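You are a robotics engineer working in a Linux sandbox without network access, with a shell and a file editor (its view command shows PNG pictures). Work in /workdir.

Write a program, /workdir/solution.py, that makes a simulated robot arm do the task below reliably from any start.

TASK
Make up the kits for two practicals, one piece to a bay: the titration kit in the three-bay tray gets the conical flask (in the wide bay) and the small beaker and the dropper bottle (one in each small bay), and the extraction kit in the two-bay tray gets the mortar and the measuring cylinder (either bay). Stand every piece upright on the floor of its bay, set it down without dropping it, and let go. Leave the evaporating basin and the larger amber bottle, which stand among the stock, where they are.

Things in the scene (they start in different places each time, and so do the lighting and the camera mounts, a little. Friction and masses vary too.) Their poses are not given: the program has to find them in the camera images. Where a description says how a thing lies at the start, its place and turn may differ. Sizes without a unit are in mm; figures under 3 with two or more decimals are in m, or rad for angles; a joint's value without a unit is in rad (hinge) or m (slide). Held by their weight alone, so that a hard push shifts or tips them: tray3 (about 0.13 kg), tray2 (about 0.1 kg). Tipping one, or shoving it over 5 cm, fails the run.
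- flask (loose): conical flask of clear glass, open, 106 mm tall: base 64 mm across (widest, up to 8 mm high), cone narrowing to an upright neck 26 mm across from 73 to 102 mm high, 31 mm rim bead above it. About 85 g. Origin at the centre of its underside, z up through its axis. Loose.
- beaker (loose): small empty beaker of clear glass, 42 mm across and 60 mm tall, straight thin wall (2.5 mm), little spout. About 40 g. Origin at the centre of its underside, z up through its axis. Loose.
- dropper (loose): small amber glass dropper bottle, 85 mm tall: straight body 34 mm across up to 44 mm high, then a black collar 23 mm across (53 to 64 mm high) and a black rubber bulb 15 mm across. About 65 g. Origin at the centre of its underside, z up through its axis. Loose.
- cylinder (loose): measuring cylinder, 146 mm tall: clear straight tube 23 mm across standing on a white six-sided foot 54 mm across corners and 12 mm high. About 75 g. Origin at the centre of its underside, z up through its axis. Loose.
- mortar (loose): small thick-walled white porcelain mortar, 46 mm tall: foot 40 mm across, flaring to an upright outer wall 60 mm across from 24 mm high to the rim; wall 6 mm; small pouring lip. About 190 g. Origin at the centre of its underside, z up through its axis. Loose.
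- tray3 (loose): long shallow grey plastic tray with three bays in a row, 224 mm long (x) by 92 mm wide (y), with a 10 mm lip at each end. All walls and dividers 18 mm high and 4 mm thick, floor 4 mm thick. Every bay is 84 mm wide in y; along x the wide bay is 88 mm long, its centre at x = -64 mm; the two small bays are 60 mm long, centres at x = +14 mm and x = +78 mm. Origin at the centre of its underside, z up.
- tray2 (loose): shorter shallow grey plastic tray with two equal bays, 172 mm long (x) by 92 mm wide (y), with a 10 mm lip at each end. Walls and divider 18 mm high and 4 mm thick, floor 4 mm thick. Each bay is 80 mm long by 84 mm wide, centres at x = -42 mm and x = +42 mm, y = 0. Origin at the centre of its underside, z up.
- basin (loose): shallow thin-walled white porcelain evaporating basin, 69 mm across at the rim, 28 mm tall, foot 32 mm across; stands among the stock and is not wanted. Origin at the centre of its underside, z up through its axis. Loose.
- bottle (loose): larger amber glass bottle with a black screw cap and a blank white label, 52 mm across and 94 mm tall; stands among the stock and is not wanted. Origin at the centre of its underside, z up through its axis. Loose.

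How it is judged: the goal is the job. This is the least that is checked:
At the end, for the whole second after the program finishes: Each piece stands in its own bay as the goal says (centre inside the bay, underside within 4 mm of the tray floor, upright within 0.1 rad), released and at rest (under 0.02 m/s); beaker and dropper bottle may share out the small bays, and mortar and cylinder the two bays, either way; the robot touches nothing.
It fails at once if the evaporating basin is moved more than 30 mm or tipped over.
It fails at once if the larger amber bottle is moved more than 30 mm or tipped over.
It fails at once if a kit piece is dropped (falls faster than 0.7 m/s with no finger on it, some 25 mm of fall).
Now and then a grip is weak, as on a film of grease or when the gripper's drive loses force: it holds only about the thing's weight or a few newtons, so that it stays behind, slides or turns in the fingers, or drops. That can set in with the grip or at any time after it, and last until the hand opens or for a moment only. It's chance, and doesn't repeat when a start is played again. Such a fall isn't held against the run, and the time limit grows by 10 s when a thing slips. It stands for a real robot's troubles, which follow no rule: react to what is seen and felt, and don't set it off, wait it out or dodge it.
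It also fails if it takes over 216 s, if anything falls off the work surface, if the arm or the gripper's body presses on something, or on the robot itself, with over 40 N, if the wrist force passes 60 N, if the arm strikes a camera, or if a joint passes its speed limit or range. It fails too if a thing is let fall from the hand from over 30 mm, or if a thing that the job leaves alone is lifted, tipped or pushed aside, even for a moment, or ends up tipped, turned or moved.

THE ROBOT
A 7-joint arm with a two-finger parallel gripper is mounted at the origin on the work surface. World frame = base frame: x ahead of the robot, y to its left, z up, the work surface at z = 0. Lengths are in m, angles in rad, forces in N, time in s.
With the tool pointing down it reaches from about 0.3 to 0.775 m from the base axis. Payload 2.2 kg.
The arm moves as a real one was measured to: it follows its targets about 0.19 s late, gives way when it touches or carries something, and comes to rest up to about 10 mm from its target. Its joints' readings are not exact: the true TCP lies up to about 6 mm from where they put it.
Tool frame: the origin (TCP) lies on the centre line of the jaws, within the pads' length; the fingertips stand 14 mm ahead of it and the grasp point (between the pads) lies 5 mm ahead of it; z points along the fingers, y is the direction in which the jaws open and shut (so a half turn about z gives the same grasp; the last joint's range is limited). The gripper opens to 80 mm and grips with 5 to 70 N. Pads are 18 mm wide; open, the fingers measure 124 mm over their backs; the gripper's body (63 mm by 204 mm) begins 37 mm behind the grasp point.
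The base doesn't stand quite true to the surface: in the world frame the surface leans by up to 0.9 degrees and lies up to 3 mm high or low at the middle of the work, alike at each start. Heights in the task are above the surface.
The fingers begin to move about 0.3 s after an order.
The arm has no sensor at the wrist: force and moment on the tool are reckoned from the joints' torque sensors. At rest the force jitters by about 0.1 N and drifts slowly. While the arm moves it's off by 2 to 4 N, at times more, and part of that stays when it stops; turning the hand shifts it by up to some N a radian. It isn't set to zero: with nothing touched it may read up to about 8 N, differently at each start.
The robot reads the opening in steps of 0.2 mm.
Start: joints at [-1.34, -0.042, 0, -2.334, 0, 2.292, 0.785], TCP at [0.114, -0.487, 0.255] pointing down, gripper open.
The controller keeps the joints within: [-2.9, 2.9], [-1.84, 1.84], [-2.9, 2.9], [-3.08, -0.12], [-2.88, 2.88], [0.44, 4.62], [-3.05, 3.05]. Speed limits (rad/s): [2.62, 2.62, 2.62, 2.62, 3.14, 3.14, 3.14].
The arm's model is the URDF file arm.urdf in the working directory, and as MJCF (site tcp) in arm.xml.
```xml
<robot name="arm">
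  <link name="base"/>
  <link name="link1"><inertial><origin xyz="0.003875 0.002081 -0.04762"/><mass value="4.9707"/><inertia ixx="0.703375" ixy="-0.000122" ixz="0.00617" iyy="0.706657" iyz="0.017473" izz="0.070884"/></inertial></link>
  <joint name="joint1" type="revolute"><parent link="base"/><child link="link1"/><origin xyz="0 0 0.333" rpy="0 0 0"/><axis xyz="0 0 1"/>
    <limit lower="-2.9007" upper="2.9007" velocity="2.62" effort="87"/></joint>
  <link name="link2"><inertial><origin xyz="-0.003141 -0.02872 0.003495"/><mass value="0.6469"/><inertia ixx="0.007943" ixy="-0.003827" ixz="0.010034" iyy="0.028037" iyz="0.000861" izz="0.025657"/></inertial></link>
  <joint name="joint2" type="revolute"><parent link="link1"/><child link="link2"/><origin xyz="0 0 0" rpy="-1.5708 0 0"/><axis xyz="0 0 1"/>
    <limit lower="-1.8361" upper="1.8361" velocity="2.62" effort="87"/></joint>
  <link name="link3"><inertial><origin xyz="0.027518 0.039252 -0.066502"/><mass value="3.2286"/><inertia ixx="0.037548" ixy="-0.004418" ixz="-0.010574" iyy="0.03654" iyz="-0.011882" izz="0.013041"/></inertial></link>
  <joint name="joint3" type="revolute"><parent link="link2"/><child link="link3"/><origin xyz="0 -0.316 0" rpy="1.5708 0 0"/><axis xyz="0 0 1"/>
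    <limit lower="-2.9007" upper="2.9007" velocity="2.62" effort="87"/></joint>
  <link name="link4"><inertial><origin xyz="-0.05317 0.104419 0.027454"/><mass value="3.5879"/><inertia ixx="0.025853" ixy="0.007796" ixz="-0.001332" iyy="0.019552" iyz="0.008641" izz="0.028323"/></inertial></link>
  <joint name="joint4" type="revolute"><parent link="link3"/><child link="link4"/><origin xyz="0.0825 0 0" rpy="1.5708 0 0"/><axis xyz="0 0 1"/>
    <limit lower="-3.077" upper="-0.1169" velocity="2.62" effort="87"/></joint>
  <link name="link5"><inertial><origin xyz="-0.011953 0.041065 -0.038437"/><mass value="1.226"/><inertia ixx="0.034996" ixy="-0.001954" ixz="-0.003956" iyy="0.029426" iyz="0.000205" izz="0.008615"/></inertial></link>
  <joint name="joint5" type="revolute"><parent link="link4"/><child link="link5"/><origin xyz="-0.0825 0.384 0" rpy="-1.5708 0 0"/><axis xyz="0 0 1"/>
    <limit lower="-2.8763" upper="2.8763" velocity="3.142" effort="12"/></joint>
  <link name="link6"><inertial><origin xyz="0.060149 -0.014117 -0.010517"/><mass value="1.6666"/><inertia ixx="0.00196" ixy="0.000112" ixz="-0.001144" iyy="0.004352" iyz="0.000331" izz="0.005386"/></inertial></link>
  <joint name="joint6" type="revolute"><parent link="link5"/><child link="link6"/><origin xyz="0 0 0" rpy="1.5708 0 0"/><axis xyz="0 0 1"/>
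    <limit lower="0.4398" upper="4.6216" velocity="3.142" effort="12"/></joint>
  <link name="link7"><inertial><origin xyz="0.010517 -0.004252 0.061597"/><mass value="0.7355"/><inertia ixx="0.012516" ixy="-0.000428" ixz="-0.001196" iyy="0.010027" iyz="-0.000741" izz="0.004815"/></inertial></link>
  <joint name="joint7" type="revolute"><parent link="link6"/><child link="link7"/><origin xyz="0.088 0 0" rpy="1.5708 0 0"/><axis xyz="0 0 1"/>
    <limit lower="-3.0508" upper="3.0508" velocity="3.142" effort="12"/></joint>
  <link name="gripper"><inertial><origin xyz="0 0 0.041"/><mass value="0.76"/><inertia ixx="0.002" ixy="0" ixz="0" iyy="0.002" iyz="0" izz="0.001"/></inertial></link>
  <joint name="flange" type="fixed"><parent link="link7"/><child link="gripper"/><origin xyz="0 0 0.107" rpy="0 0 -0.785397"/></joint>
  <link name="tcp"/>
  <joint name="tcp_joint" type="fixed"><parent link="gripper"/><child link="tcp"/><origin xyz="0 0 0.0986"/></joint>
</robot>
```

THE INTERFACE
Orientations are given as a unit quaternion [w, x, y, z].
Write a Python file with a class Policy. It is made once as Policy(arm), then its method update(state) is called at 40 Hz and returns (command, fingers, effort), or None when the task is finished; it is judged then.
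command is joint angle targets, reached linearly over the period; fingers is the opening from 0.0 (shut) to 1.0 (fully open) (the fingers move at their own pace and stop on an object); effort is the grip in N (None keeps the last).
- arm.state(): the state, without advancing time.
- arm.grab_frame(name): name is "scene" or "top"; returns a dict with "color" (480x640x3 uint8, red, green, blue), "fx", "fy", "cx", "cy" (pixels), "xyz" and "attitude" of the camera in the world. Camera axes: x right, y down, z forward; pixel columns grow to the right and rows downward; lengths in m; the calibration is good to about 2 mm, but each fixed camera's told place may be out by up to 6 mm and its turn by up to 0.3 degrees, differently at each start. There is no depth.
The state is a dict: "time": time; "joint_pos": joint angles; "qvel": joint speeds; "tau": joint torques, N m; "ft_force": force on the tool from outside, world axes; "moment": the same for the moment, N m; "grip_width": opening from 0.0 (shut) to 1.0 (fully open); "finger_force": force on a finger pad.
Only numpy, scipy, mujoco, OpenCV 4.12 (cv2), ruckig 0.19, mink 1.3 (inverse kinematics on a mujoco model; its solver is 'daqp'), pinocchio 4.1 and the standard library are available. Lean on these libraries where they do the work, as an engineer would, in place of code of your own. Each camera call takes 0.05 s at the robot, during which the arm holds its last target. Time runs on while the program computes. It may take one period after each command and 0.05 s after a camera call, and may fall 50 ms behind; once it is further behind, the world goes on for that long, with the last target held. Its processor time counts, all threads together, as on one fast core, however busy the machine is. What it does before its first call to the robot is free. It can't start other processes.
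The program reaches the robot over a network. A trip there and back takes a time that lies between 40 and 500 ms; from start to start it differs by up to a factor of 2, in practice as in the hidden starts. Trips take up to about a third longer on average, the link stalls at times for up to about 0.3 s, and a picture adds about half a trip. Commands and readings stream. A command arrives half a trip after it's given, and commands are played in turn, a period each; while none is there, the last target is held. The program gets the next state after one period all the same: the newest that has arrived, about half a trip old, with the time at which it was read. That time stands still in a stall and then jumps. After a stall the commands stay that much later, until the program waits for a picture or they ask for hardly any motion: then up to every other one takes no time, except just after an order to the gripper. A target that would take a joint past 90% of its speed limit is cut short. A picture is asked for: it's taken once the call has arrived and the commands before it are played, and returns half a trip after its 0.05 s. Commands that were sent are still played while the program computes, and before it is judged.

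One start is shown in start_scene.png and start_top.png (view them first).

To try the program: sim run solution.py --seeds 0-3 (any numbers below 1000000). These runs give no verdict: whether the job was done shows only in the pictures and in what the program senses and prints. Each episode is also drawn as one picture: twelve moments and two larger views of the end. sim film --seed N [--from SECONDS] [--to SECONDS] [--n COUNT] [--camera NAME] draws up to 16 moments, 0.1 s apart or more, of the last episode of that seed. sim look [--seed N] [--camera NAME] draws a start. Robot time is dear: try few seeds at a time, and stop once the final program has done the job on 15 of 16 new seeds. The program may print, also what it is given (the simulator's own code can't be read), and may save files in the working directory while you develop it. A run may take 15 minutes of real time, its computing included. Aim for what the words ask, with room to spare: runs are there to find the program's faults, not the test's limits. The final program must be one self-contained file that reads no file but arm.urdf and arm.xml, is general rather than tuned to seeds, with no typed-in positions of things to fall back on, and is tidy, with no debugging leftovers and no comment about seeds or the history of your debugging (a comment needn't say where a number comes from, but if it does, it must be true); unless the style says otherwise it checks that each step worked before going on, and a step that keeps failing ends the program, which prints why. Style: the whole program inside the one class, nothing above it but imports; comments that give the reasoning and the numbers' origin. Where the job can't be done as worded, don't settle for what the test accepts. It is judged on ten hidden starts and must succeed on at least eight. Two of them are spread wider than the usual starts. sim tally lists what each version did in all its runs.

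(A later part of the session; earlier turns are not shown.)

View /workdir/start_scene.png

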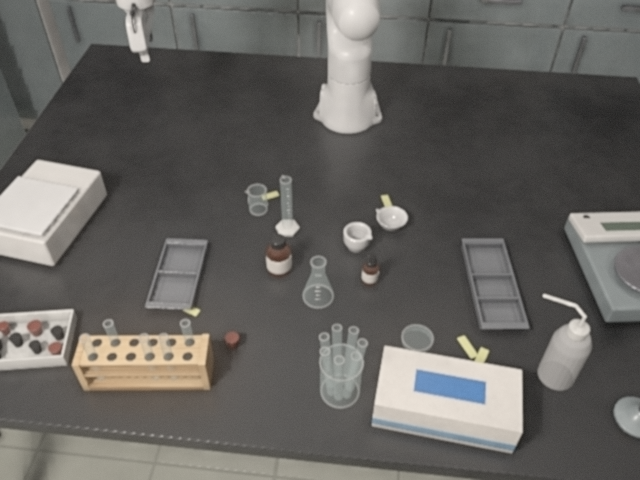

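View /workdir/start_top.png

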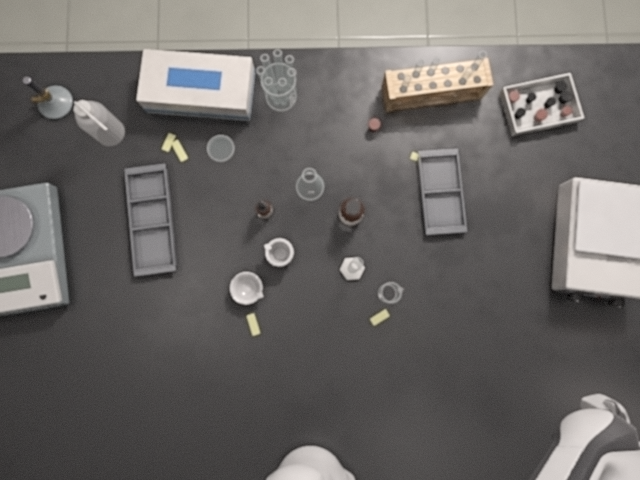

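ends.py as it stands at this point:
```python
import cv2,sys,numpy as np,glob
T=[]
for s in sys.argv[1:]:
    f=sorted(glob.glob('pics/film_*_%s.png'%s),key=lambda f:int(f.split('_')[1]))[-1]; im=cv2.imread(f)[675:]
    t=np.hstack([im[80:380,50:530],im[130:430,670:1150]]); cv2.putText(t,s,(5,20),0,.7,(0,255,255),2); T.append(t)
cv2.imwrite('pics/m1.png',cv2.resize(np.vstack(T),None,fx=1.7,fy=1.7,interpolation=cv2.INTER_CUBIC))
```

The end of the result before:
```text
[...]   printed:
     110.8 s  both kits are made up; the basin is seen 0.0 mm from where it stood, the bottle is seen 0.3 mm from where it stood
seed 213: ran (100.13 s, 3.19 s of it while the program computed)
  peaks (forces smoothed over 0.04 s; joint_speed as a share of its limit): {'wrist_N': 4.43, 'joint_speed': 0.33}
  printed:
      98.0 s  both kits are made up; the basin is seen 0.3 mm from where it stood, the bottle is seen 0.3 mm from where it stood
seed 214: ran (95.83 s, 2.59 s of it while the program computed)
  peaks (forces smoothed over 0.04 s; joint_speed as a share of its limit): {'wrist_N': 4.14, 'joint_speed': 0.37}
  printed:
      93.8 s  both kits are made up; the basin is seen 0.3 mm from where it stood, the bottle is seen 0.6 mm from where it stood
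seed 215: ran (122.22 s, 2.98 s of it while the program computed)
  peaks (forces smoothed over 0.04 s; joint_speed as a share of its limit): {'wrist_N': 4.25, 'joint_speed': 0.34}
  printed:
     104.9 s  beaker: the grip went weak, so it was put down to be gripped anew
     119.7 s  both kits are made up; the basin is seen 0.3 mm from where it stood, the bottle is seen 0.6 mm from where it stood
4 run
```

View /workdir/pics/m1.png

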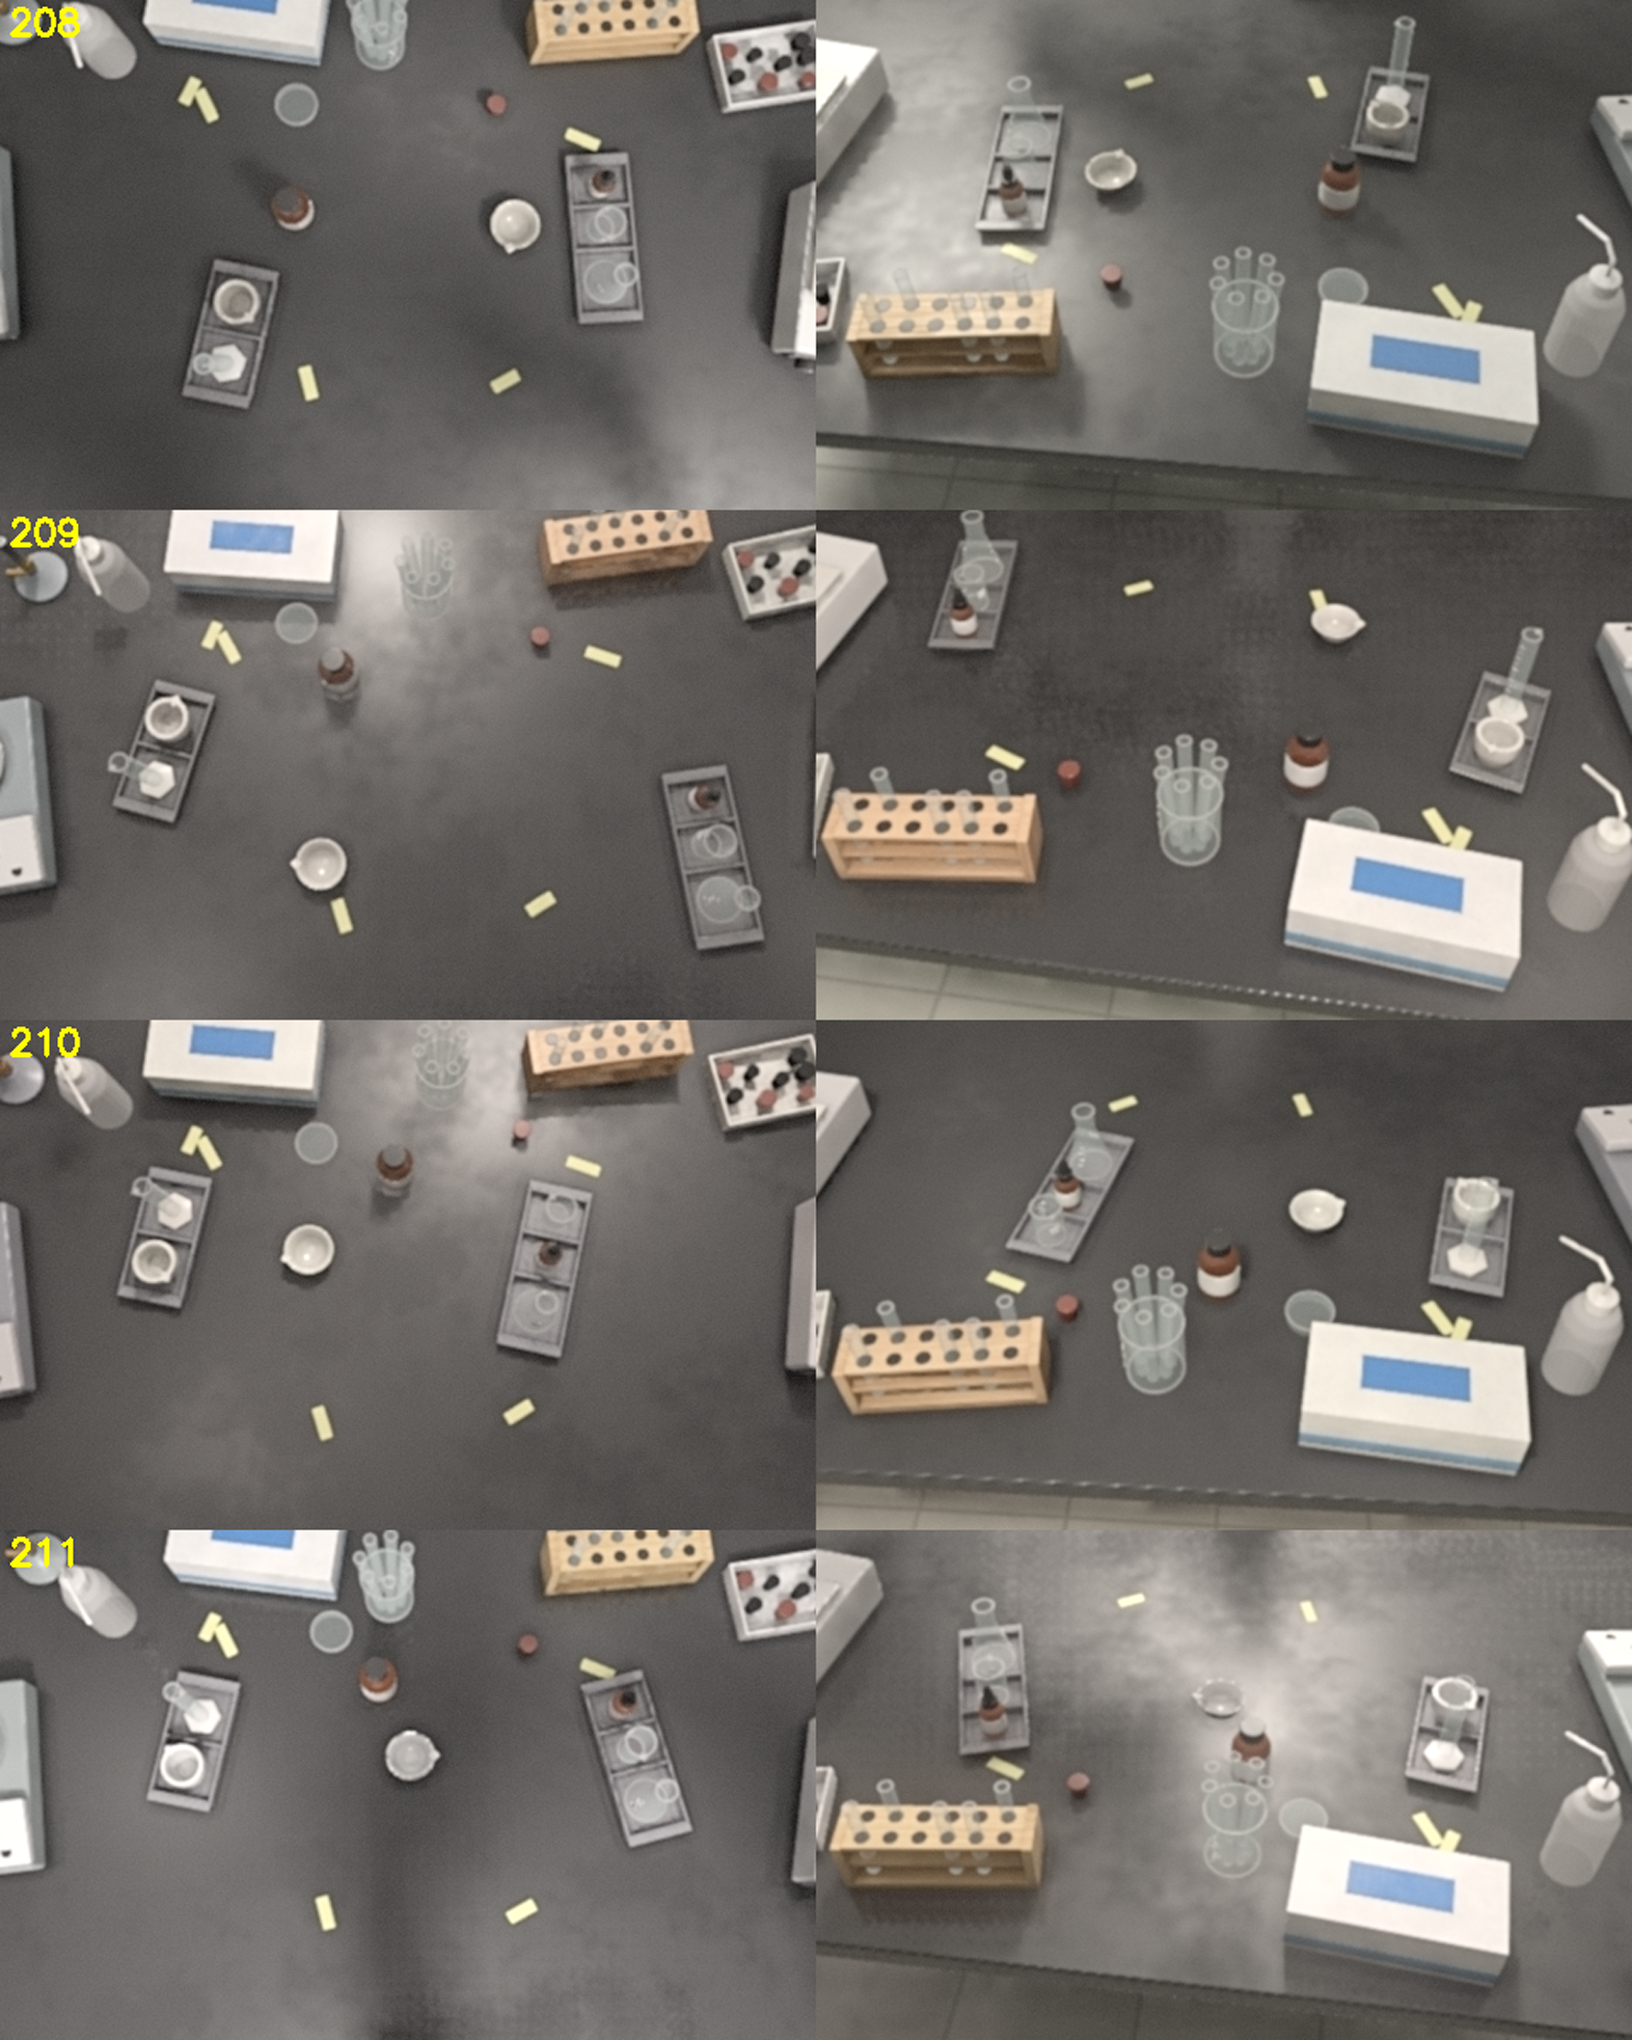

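```bash
cd /workdir && python ends.py 212 213 214 215; sim tally; grep -n -i "seed\|debug\|open(\|pickle\|imwrite" solution.py; grep -n "^[a-zA-Z]" solution.py; sed -n 1,130p solution.py
```

View /workdir/pics/m1.png

```text
versions 1-1: 2 runs
version 2, grab.py: 22 runs, on seeds 2-23; peak wrist force 0 N, highest fall 0 mm, largest shift of a thing to be left alone 0 mm
version 3, exp1.py: 1 runs, on seeds 0; peak wrist force 12 N, highest fall 0 mm, largest shift of a thing to be left alone 0 mm
version 4, exp2.py: 3 runs, on seeds 2-4; peak wrist force 2 N, highest fall 0 mm, largest shift of a thing to be left alone 0 mm
version 5, dev.py: 2 runs, on seeds 2-3; peak wrist force 3 N, highest fall 0 mm, largest shift of a thing to be left alone 0 mm
version 6, dev.py: 4 runs, on seeds 4-7; peak wrist force 4 N, highest fall 0 mm, largest shift of a thing to be left alone 0 mm
version 7, dev.py: 4 runs, on seeds 8-11; peak wrist force 5 N, highest fall 0 mm, largest shift of a thing to be left alone 0 mm
version 8, dev.py: 4 runs, on seeds 11-13,21; peak wrist force 7 N, highest fall 0 mm, largest shift of a thing to be left alone 0 mm
version 9, inject.py: 2 runs, on seeds 14-15; peak wrist force 2 N, highest fall 22 mm, largest shift of a thing to be left alone 0 mm
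version 10, inject.py: 2 runs, on seeds 16-17; peak wrist force 6 N, highest fall 44 mm, largest shift of a thing to be left alone 2 mm
version 11, solution.py: 4 runs, on seeds 100-103; peak wrist force 5 N, highest fall 0 mm, largest shift of a thing to be left alone 0 mm
version 12, dev.py: 2 runs, on seeds 102-103; peak wrist force 5 N, highest fall 0 mm, largest shift of a thing to be left alone 0 mm
version 13, solution.py as it stands: 16 runs, on seeds 200-215; peak wrist force 9 N, highest fall 0 mm, largest shift of a thing to be left alone 0 mm
1:import functools
2:import itertools
3:from types import SimpleNamespace as NS
5:import cv2
6:import mink
7:import mujoco
8:import numpy as np
9:import ruckig
10:from scipy.optimize import least_squares
11:from scipy.spatial.transform import Rotation
14:class Policy:
import functools
import itertools
from types import SimpleNamespace as NS

import cv2
import mink
import mujoco
import numpy as np
import ruckig
from scipy.optimize import least_squares
from scipy.spatial.transform import Rotation


class Policy:
    """Makes up the titration and extraction kits.

    The pieces are found by matching their known outlines in both cameras, and the cameras are tied to
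    the arm by showing them the wrist. Each piece is gripped from above, carried low round its neighbours,
    lowered until it stands, and then looked for in its bay. The job is a generator, one step a period.
    A pose of the hand is (x, y, z, yaw) of the grasp point.
    """

    # From the task's description.
    PERIOD = 0.025
    STROKE = 0.08
    GRASP_AHEAD = 0.005
    WALL, FLOOR, BAY_WIDTH = 0.018, 0.004, 0.084
    # Each tray's bays as (centre, length) along its x.
    TRAYS = {"tray3": [(-0.064, 0.088), (0.014, 0.060), (0.078, 0.060)],
             "tray2": [(-0.042, 0.080), (0.042, 0.080)]}
    # Profiles as (height, radius) in mm. Shoulders, rim beads and lips are read off the pictures.
    SHAPES = {"flask": [(0, 32), (8, 32), (73, 13), (102, 13), (106, 15.5)],
              "beaker": [(0, 21), (60, 22)],
              "dropper": [(0, 17), (44, 17), (53, 11.5), (64, 11.5), (85, 7.5)],
              "cylinder": [(0, 27), (12, 27), (13, 11.5), (146, 13)],
              "mortar": [(0, 20), (24, 30), (46, 30)],
              "basin": [(0, 16), (28, 34.5)],
              "bottle": [(0, 26), (64, 26), (78, 15), (94, 15)]}
    LIPS = {"mortar": 0.007, "basin": 0.007, "beaker": 0.004}

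    # Each piece is held on an upright wall above its centre of mass, so that it hangs straight, with the
    # 18 mm pads below any bead or spout and the piece's top short of the hand's body. Later heights are
    # for tight spots. The fingers open 10 mm or more clear on each side; the force is over 15 times the weight.
    GRIPS = {"cylinder": NS(heights=[0.128], width=0.023, opening=0.056, force=20),
             "flask": NS(heights=[0.088], width=0.026, opening=0.060, force=20),
             "dropper": NS(heights=[0.063], width=0.023, opening=0.054, force=20),
             "beaker": NS(heights=[0.044, 0.048], width=0.042, opening=0.072, force=15),
             "mortar": NS(heights=[0.035, 0.039, 0.043], width=0.060, opening=0.080, force=30)}
    # The empty hand's fingertips pass 30 mm over the tallest thing, the cylinder in its tray.
    TRAVEL_HEIGHT = 0.19

    # How the pieces look: (kind, channel, weight, contrast that counts half, profile in mm). A "line" is
    # the bright ring of a glass's base or rim, an "outline" a silhouette, a "ring" a circular edge and an
    # "arc" the half of one that faces the camera. A negative weight means dark inside or above. Rings and
    # labels were measured in averaged pictures.
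    LOOKS = {
        "flask": [("line", "grey", 2, 8, [(2, 30.5)]), ("line", "grey", 2, 8, [(104, 13.5)]),
                  ("outline", "grey", 1, 12, [(1, 32), (8, 32), (104, 15.5)])],
        "beaker": [("line", "grey", 1, 8, [(2, 19.5)]), ("line", "grey", 1, 8, [(59, 20.5)]),
                   ("outline", "grey", 1, 12, [(1, 21.5), (59, 22.5)])],
        "cylinder": [("line", "grey", 1, 8, [(145, 11)]), ("outline", "grey", 1.5, 25, [(0, 24.5), (12, 24.5)])],
        "mortar": [("outline", "grey", 2, 25, [(0, 20), (24, 30), (46, 30)]), ("ring", "grey", -1, 25, [(46, 24)])],
        "basin": [("outline", "grey", 3, 25, [(0, 16), (27, 34.5)]), ("ring", "grey", -1, 10, [(28, 30.5)])],
        "dropper": [("outline", "amber", 2, 10, [(37, 17), (44, 17)]), ("arc", "amber", -1, 10, [(53, 11.5)]),
                    ("arc", "grey", -1, 15, [(38, 17.5)]), ("arc", "grey", 1, 15, [(10, 17.5)]),
                    ("outline", "grey", -1, 10, [(64, 7.5), (80, 7.5)])],
        "bottle": [("outline", "amber", 2, 10, [(53, 26), (64, 26)]), ("arc", "amber", -1, 10, [(78, 15)]),
                   ("arc", "grey", -1, 15, [(53, 26.5)]), ("arc", "grey", 1, 15, [(13, 26.5)])]}
    # The score at which a thing counts as seen. For the kit pieces it lies between those measured for
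    # a full bay and an empty one.
    SEEN = {"flask": 0.22, "beaker": 0.24, "dropper": 0.31, "cylinder": 0.35, "mortar": 0.33,
            "basin": 0.3, "bottle": 0.25, "tray3": 0.3, "tray2": 0.3, "cap": 0.35}
    # The edge of the dark cap on the wrist: cosine series of its radius about the last joint's axis and
    # of its height in link 6, in mm, fitted to both cameras' pictures of it in several poses.
    CAP = np.array([[33.2, -0.6, 0.4, 0.6], [72.2, -7.3, -1.2, -0.9]])
    # The same fit showed joints 2 and 4 to droop by about this much beyond their readings.
    SAG = np.array([0, 0.003, 0, -0.003, 0, 0, 0])
    # The surface's height and lean are reckoned from the middle of the arm's reach.
    MIDDLE = np.array([0.55, 0.0])

    # The servo, fitted to recorded motions: springs and dampers as (at the joints, at the tool for shift
    # and turn), and each joint's friction and bias in N m, which both change with the torque it bears.
    STIFFNESS = ([52, 40, 85, 33, 41, 37, 8.6], [360, 11])
    DAMPING = ([8.4, 9.1, 6.9, 7.0, 4.0, 2.9, 1.05], [30, 1.6])
    FRICTION, FRICTION_PER_TORQUE = np.array([1.06, 0.64, 0.95, 0.59, 1.05, 1.05, 0.28]), 0.0147
    BIAS, BIAS_PER_TORQUE = np.array([0.07, -0.13, -0.17, -0.39, 0.15, 0.0, 0.0]), -0.0095
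    # Six joints do for any pose. The third is left at zero, where its friction holds it.
    WORKING = np.array([1, 1, 0, 1, 1, 1, 1])

    def __init__(self, arm):
        # Processor time counts for all threads together, so more of them would gain nothing.
        cv2.setNumThreads(1)
        self.arm = arm
        self.model = mujoco.MjModel.from_xml_path("arm.xml")
        self.robot = mink.Configuration(self.model)
        self.reach = mink.FrameTask("tcp", "site", position_cost=1.0, orientation_cost=0.5)
        self.posture = mink.PostureTask(self.model, cost=[0, 0, 0.1, 0, 0, 0, 0])
        self.limits = [mink.ConfigurationLimit(self.model)]

        # What calibration refines: each camera's shift and turn, the surface's height and two slopes,
        # and the joints' offsets from their readings.
        self.lens, self.mount = {}, {"top": np.zeros(6), "scene": np.zeros(6)}
        self.plane, self.offset = np.zeros(3), self.SAG
        self.things, self.sightings, self.cap_sightings = {}, {}, []
        self.first_views, self.clutter = [], np.zeros((0, 4))

        self.state = arm.state()
        self.wanted = self.state["joint_pos"] + self.offset
        self.recent, self.sent = (self.wanted, self.wanted), self.state["joint_pos"]
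        self.trim, self.heading = np.zeros((2, 7))
        point, frame = self.grasp_point()
        self.pose = self.home = np.r_[point, np.arctan2(frame[1, 0], frame[0, 0])]
        self.fingers, self.force, self.trip = 1.0, 20.0, 0.5
        self.script = self.job()

    def update(self, state):
        self.state = state
        try:
            next(self.script)
        except StopIteration:
            return None
        return self.command(), self.fingers, self.force

    def say(self, text):
        print(f"{self.state['time']:6.1f} s  {text}")

    # ------------------------------------------------------------------ the job

    def job(self):
        try:
```

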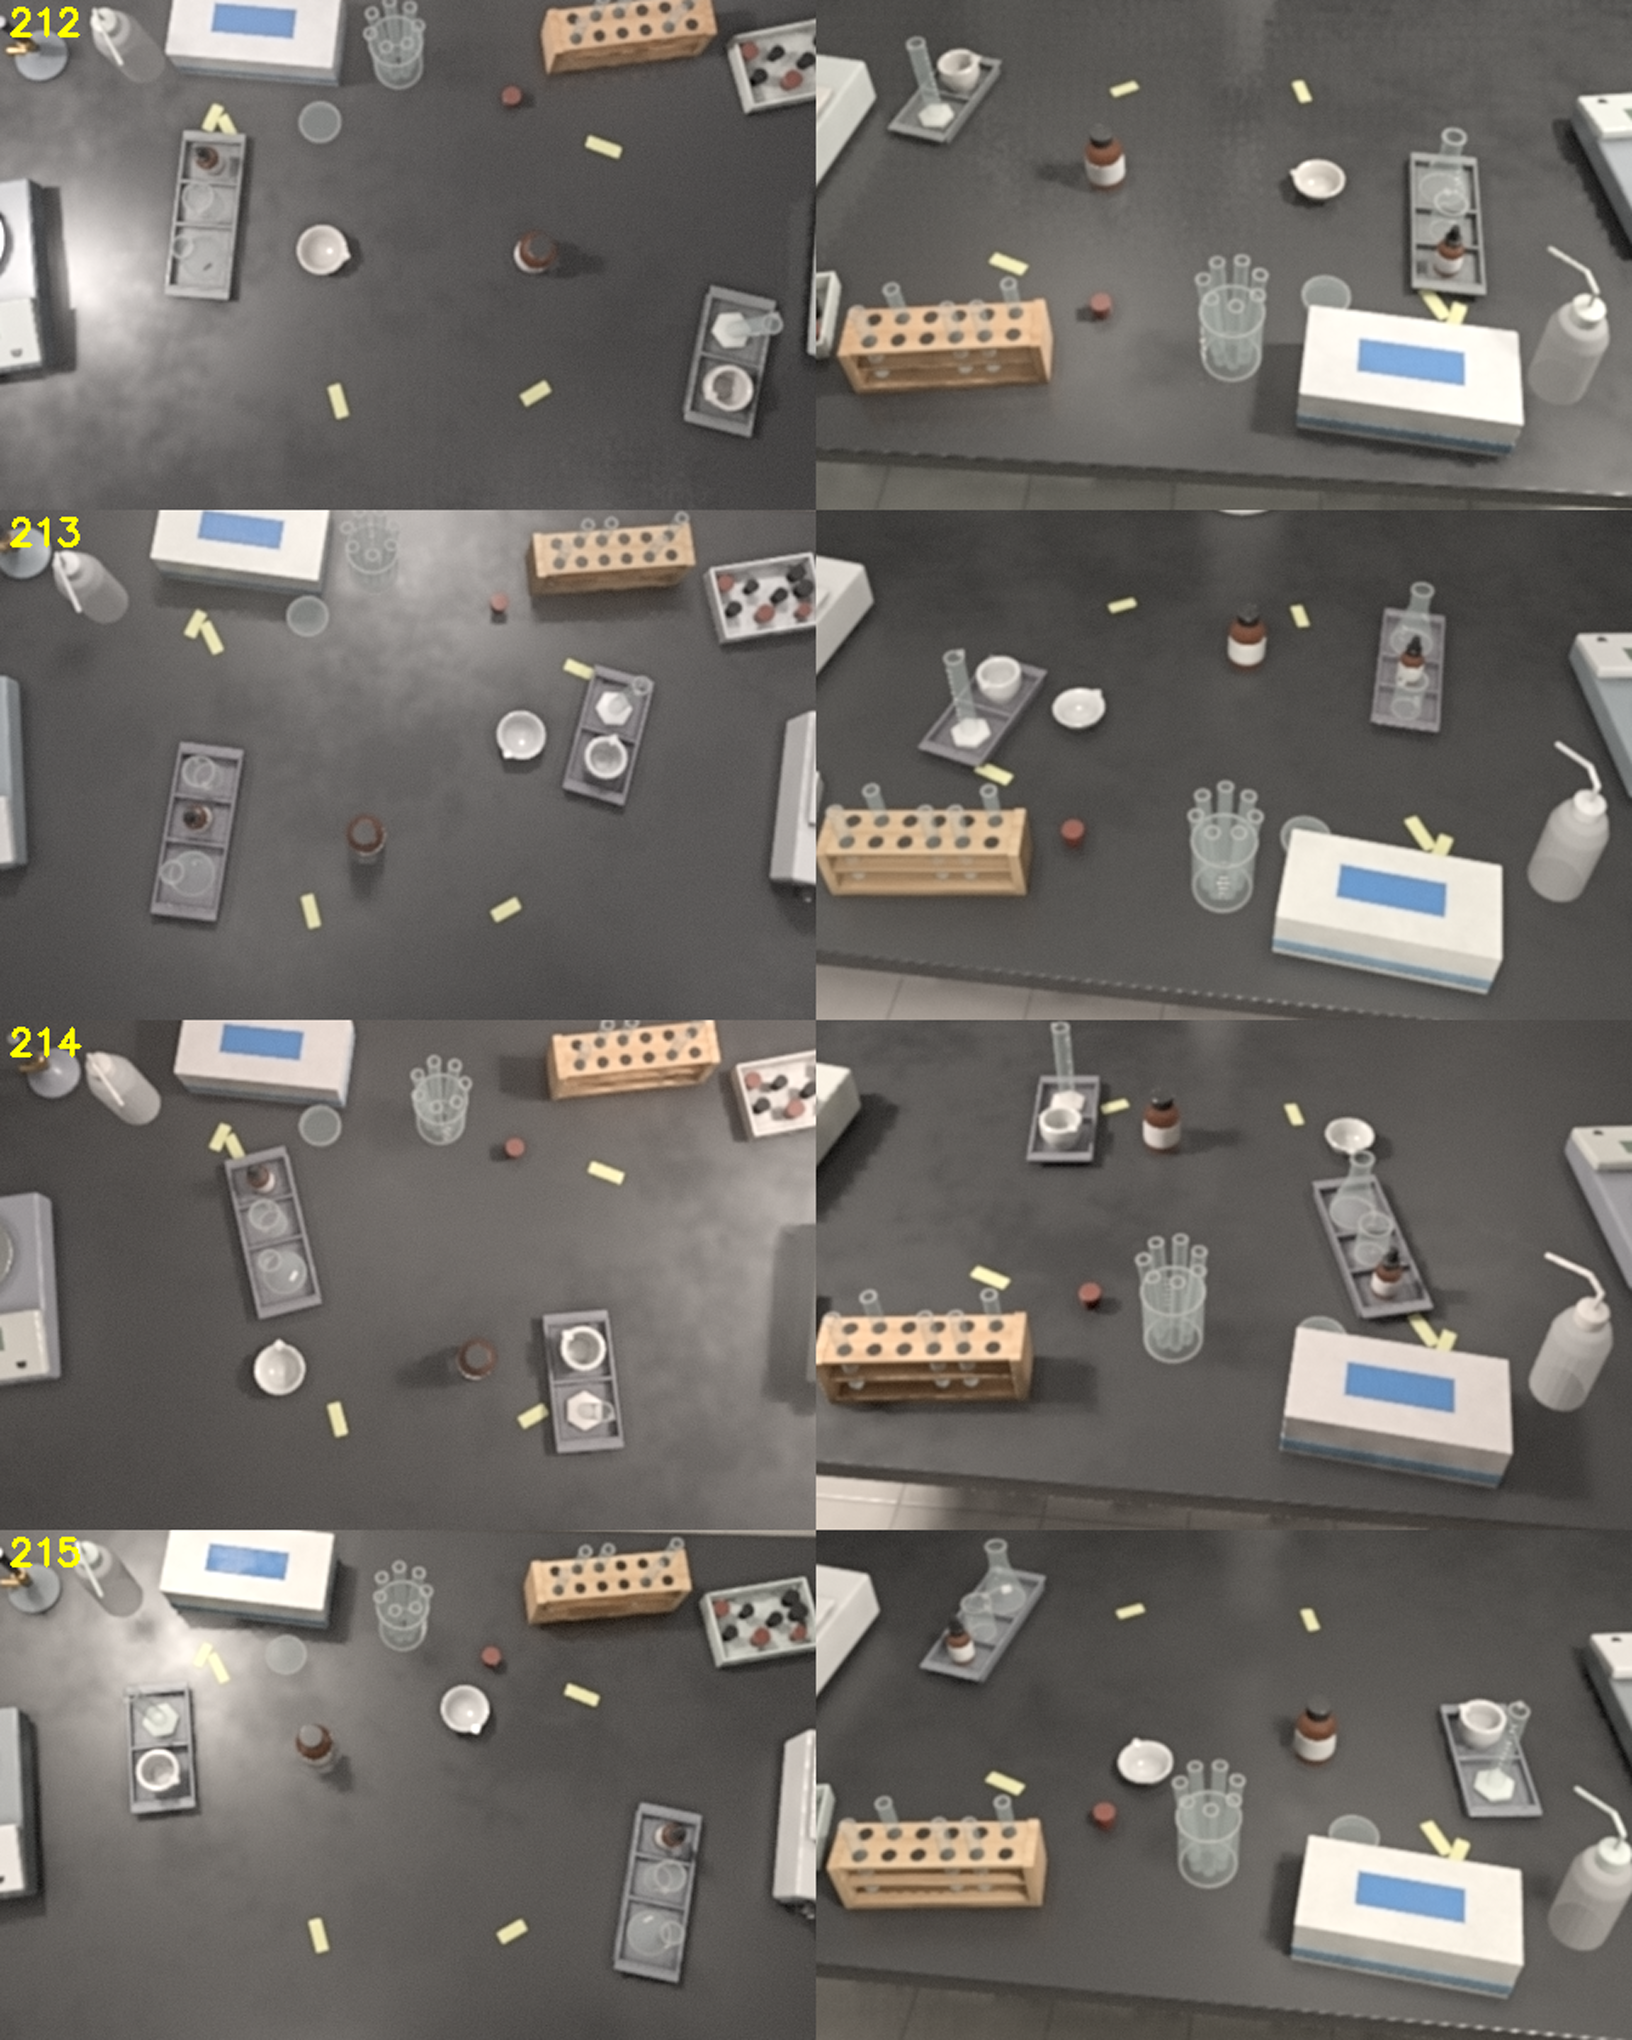

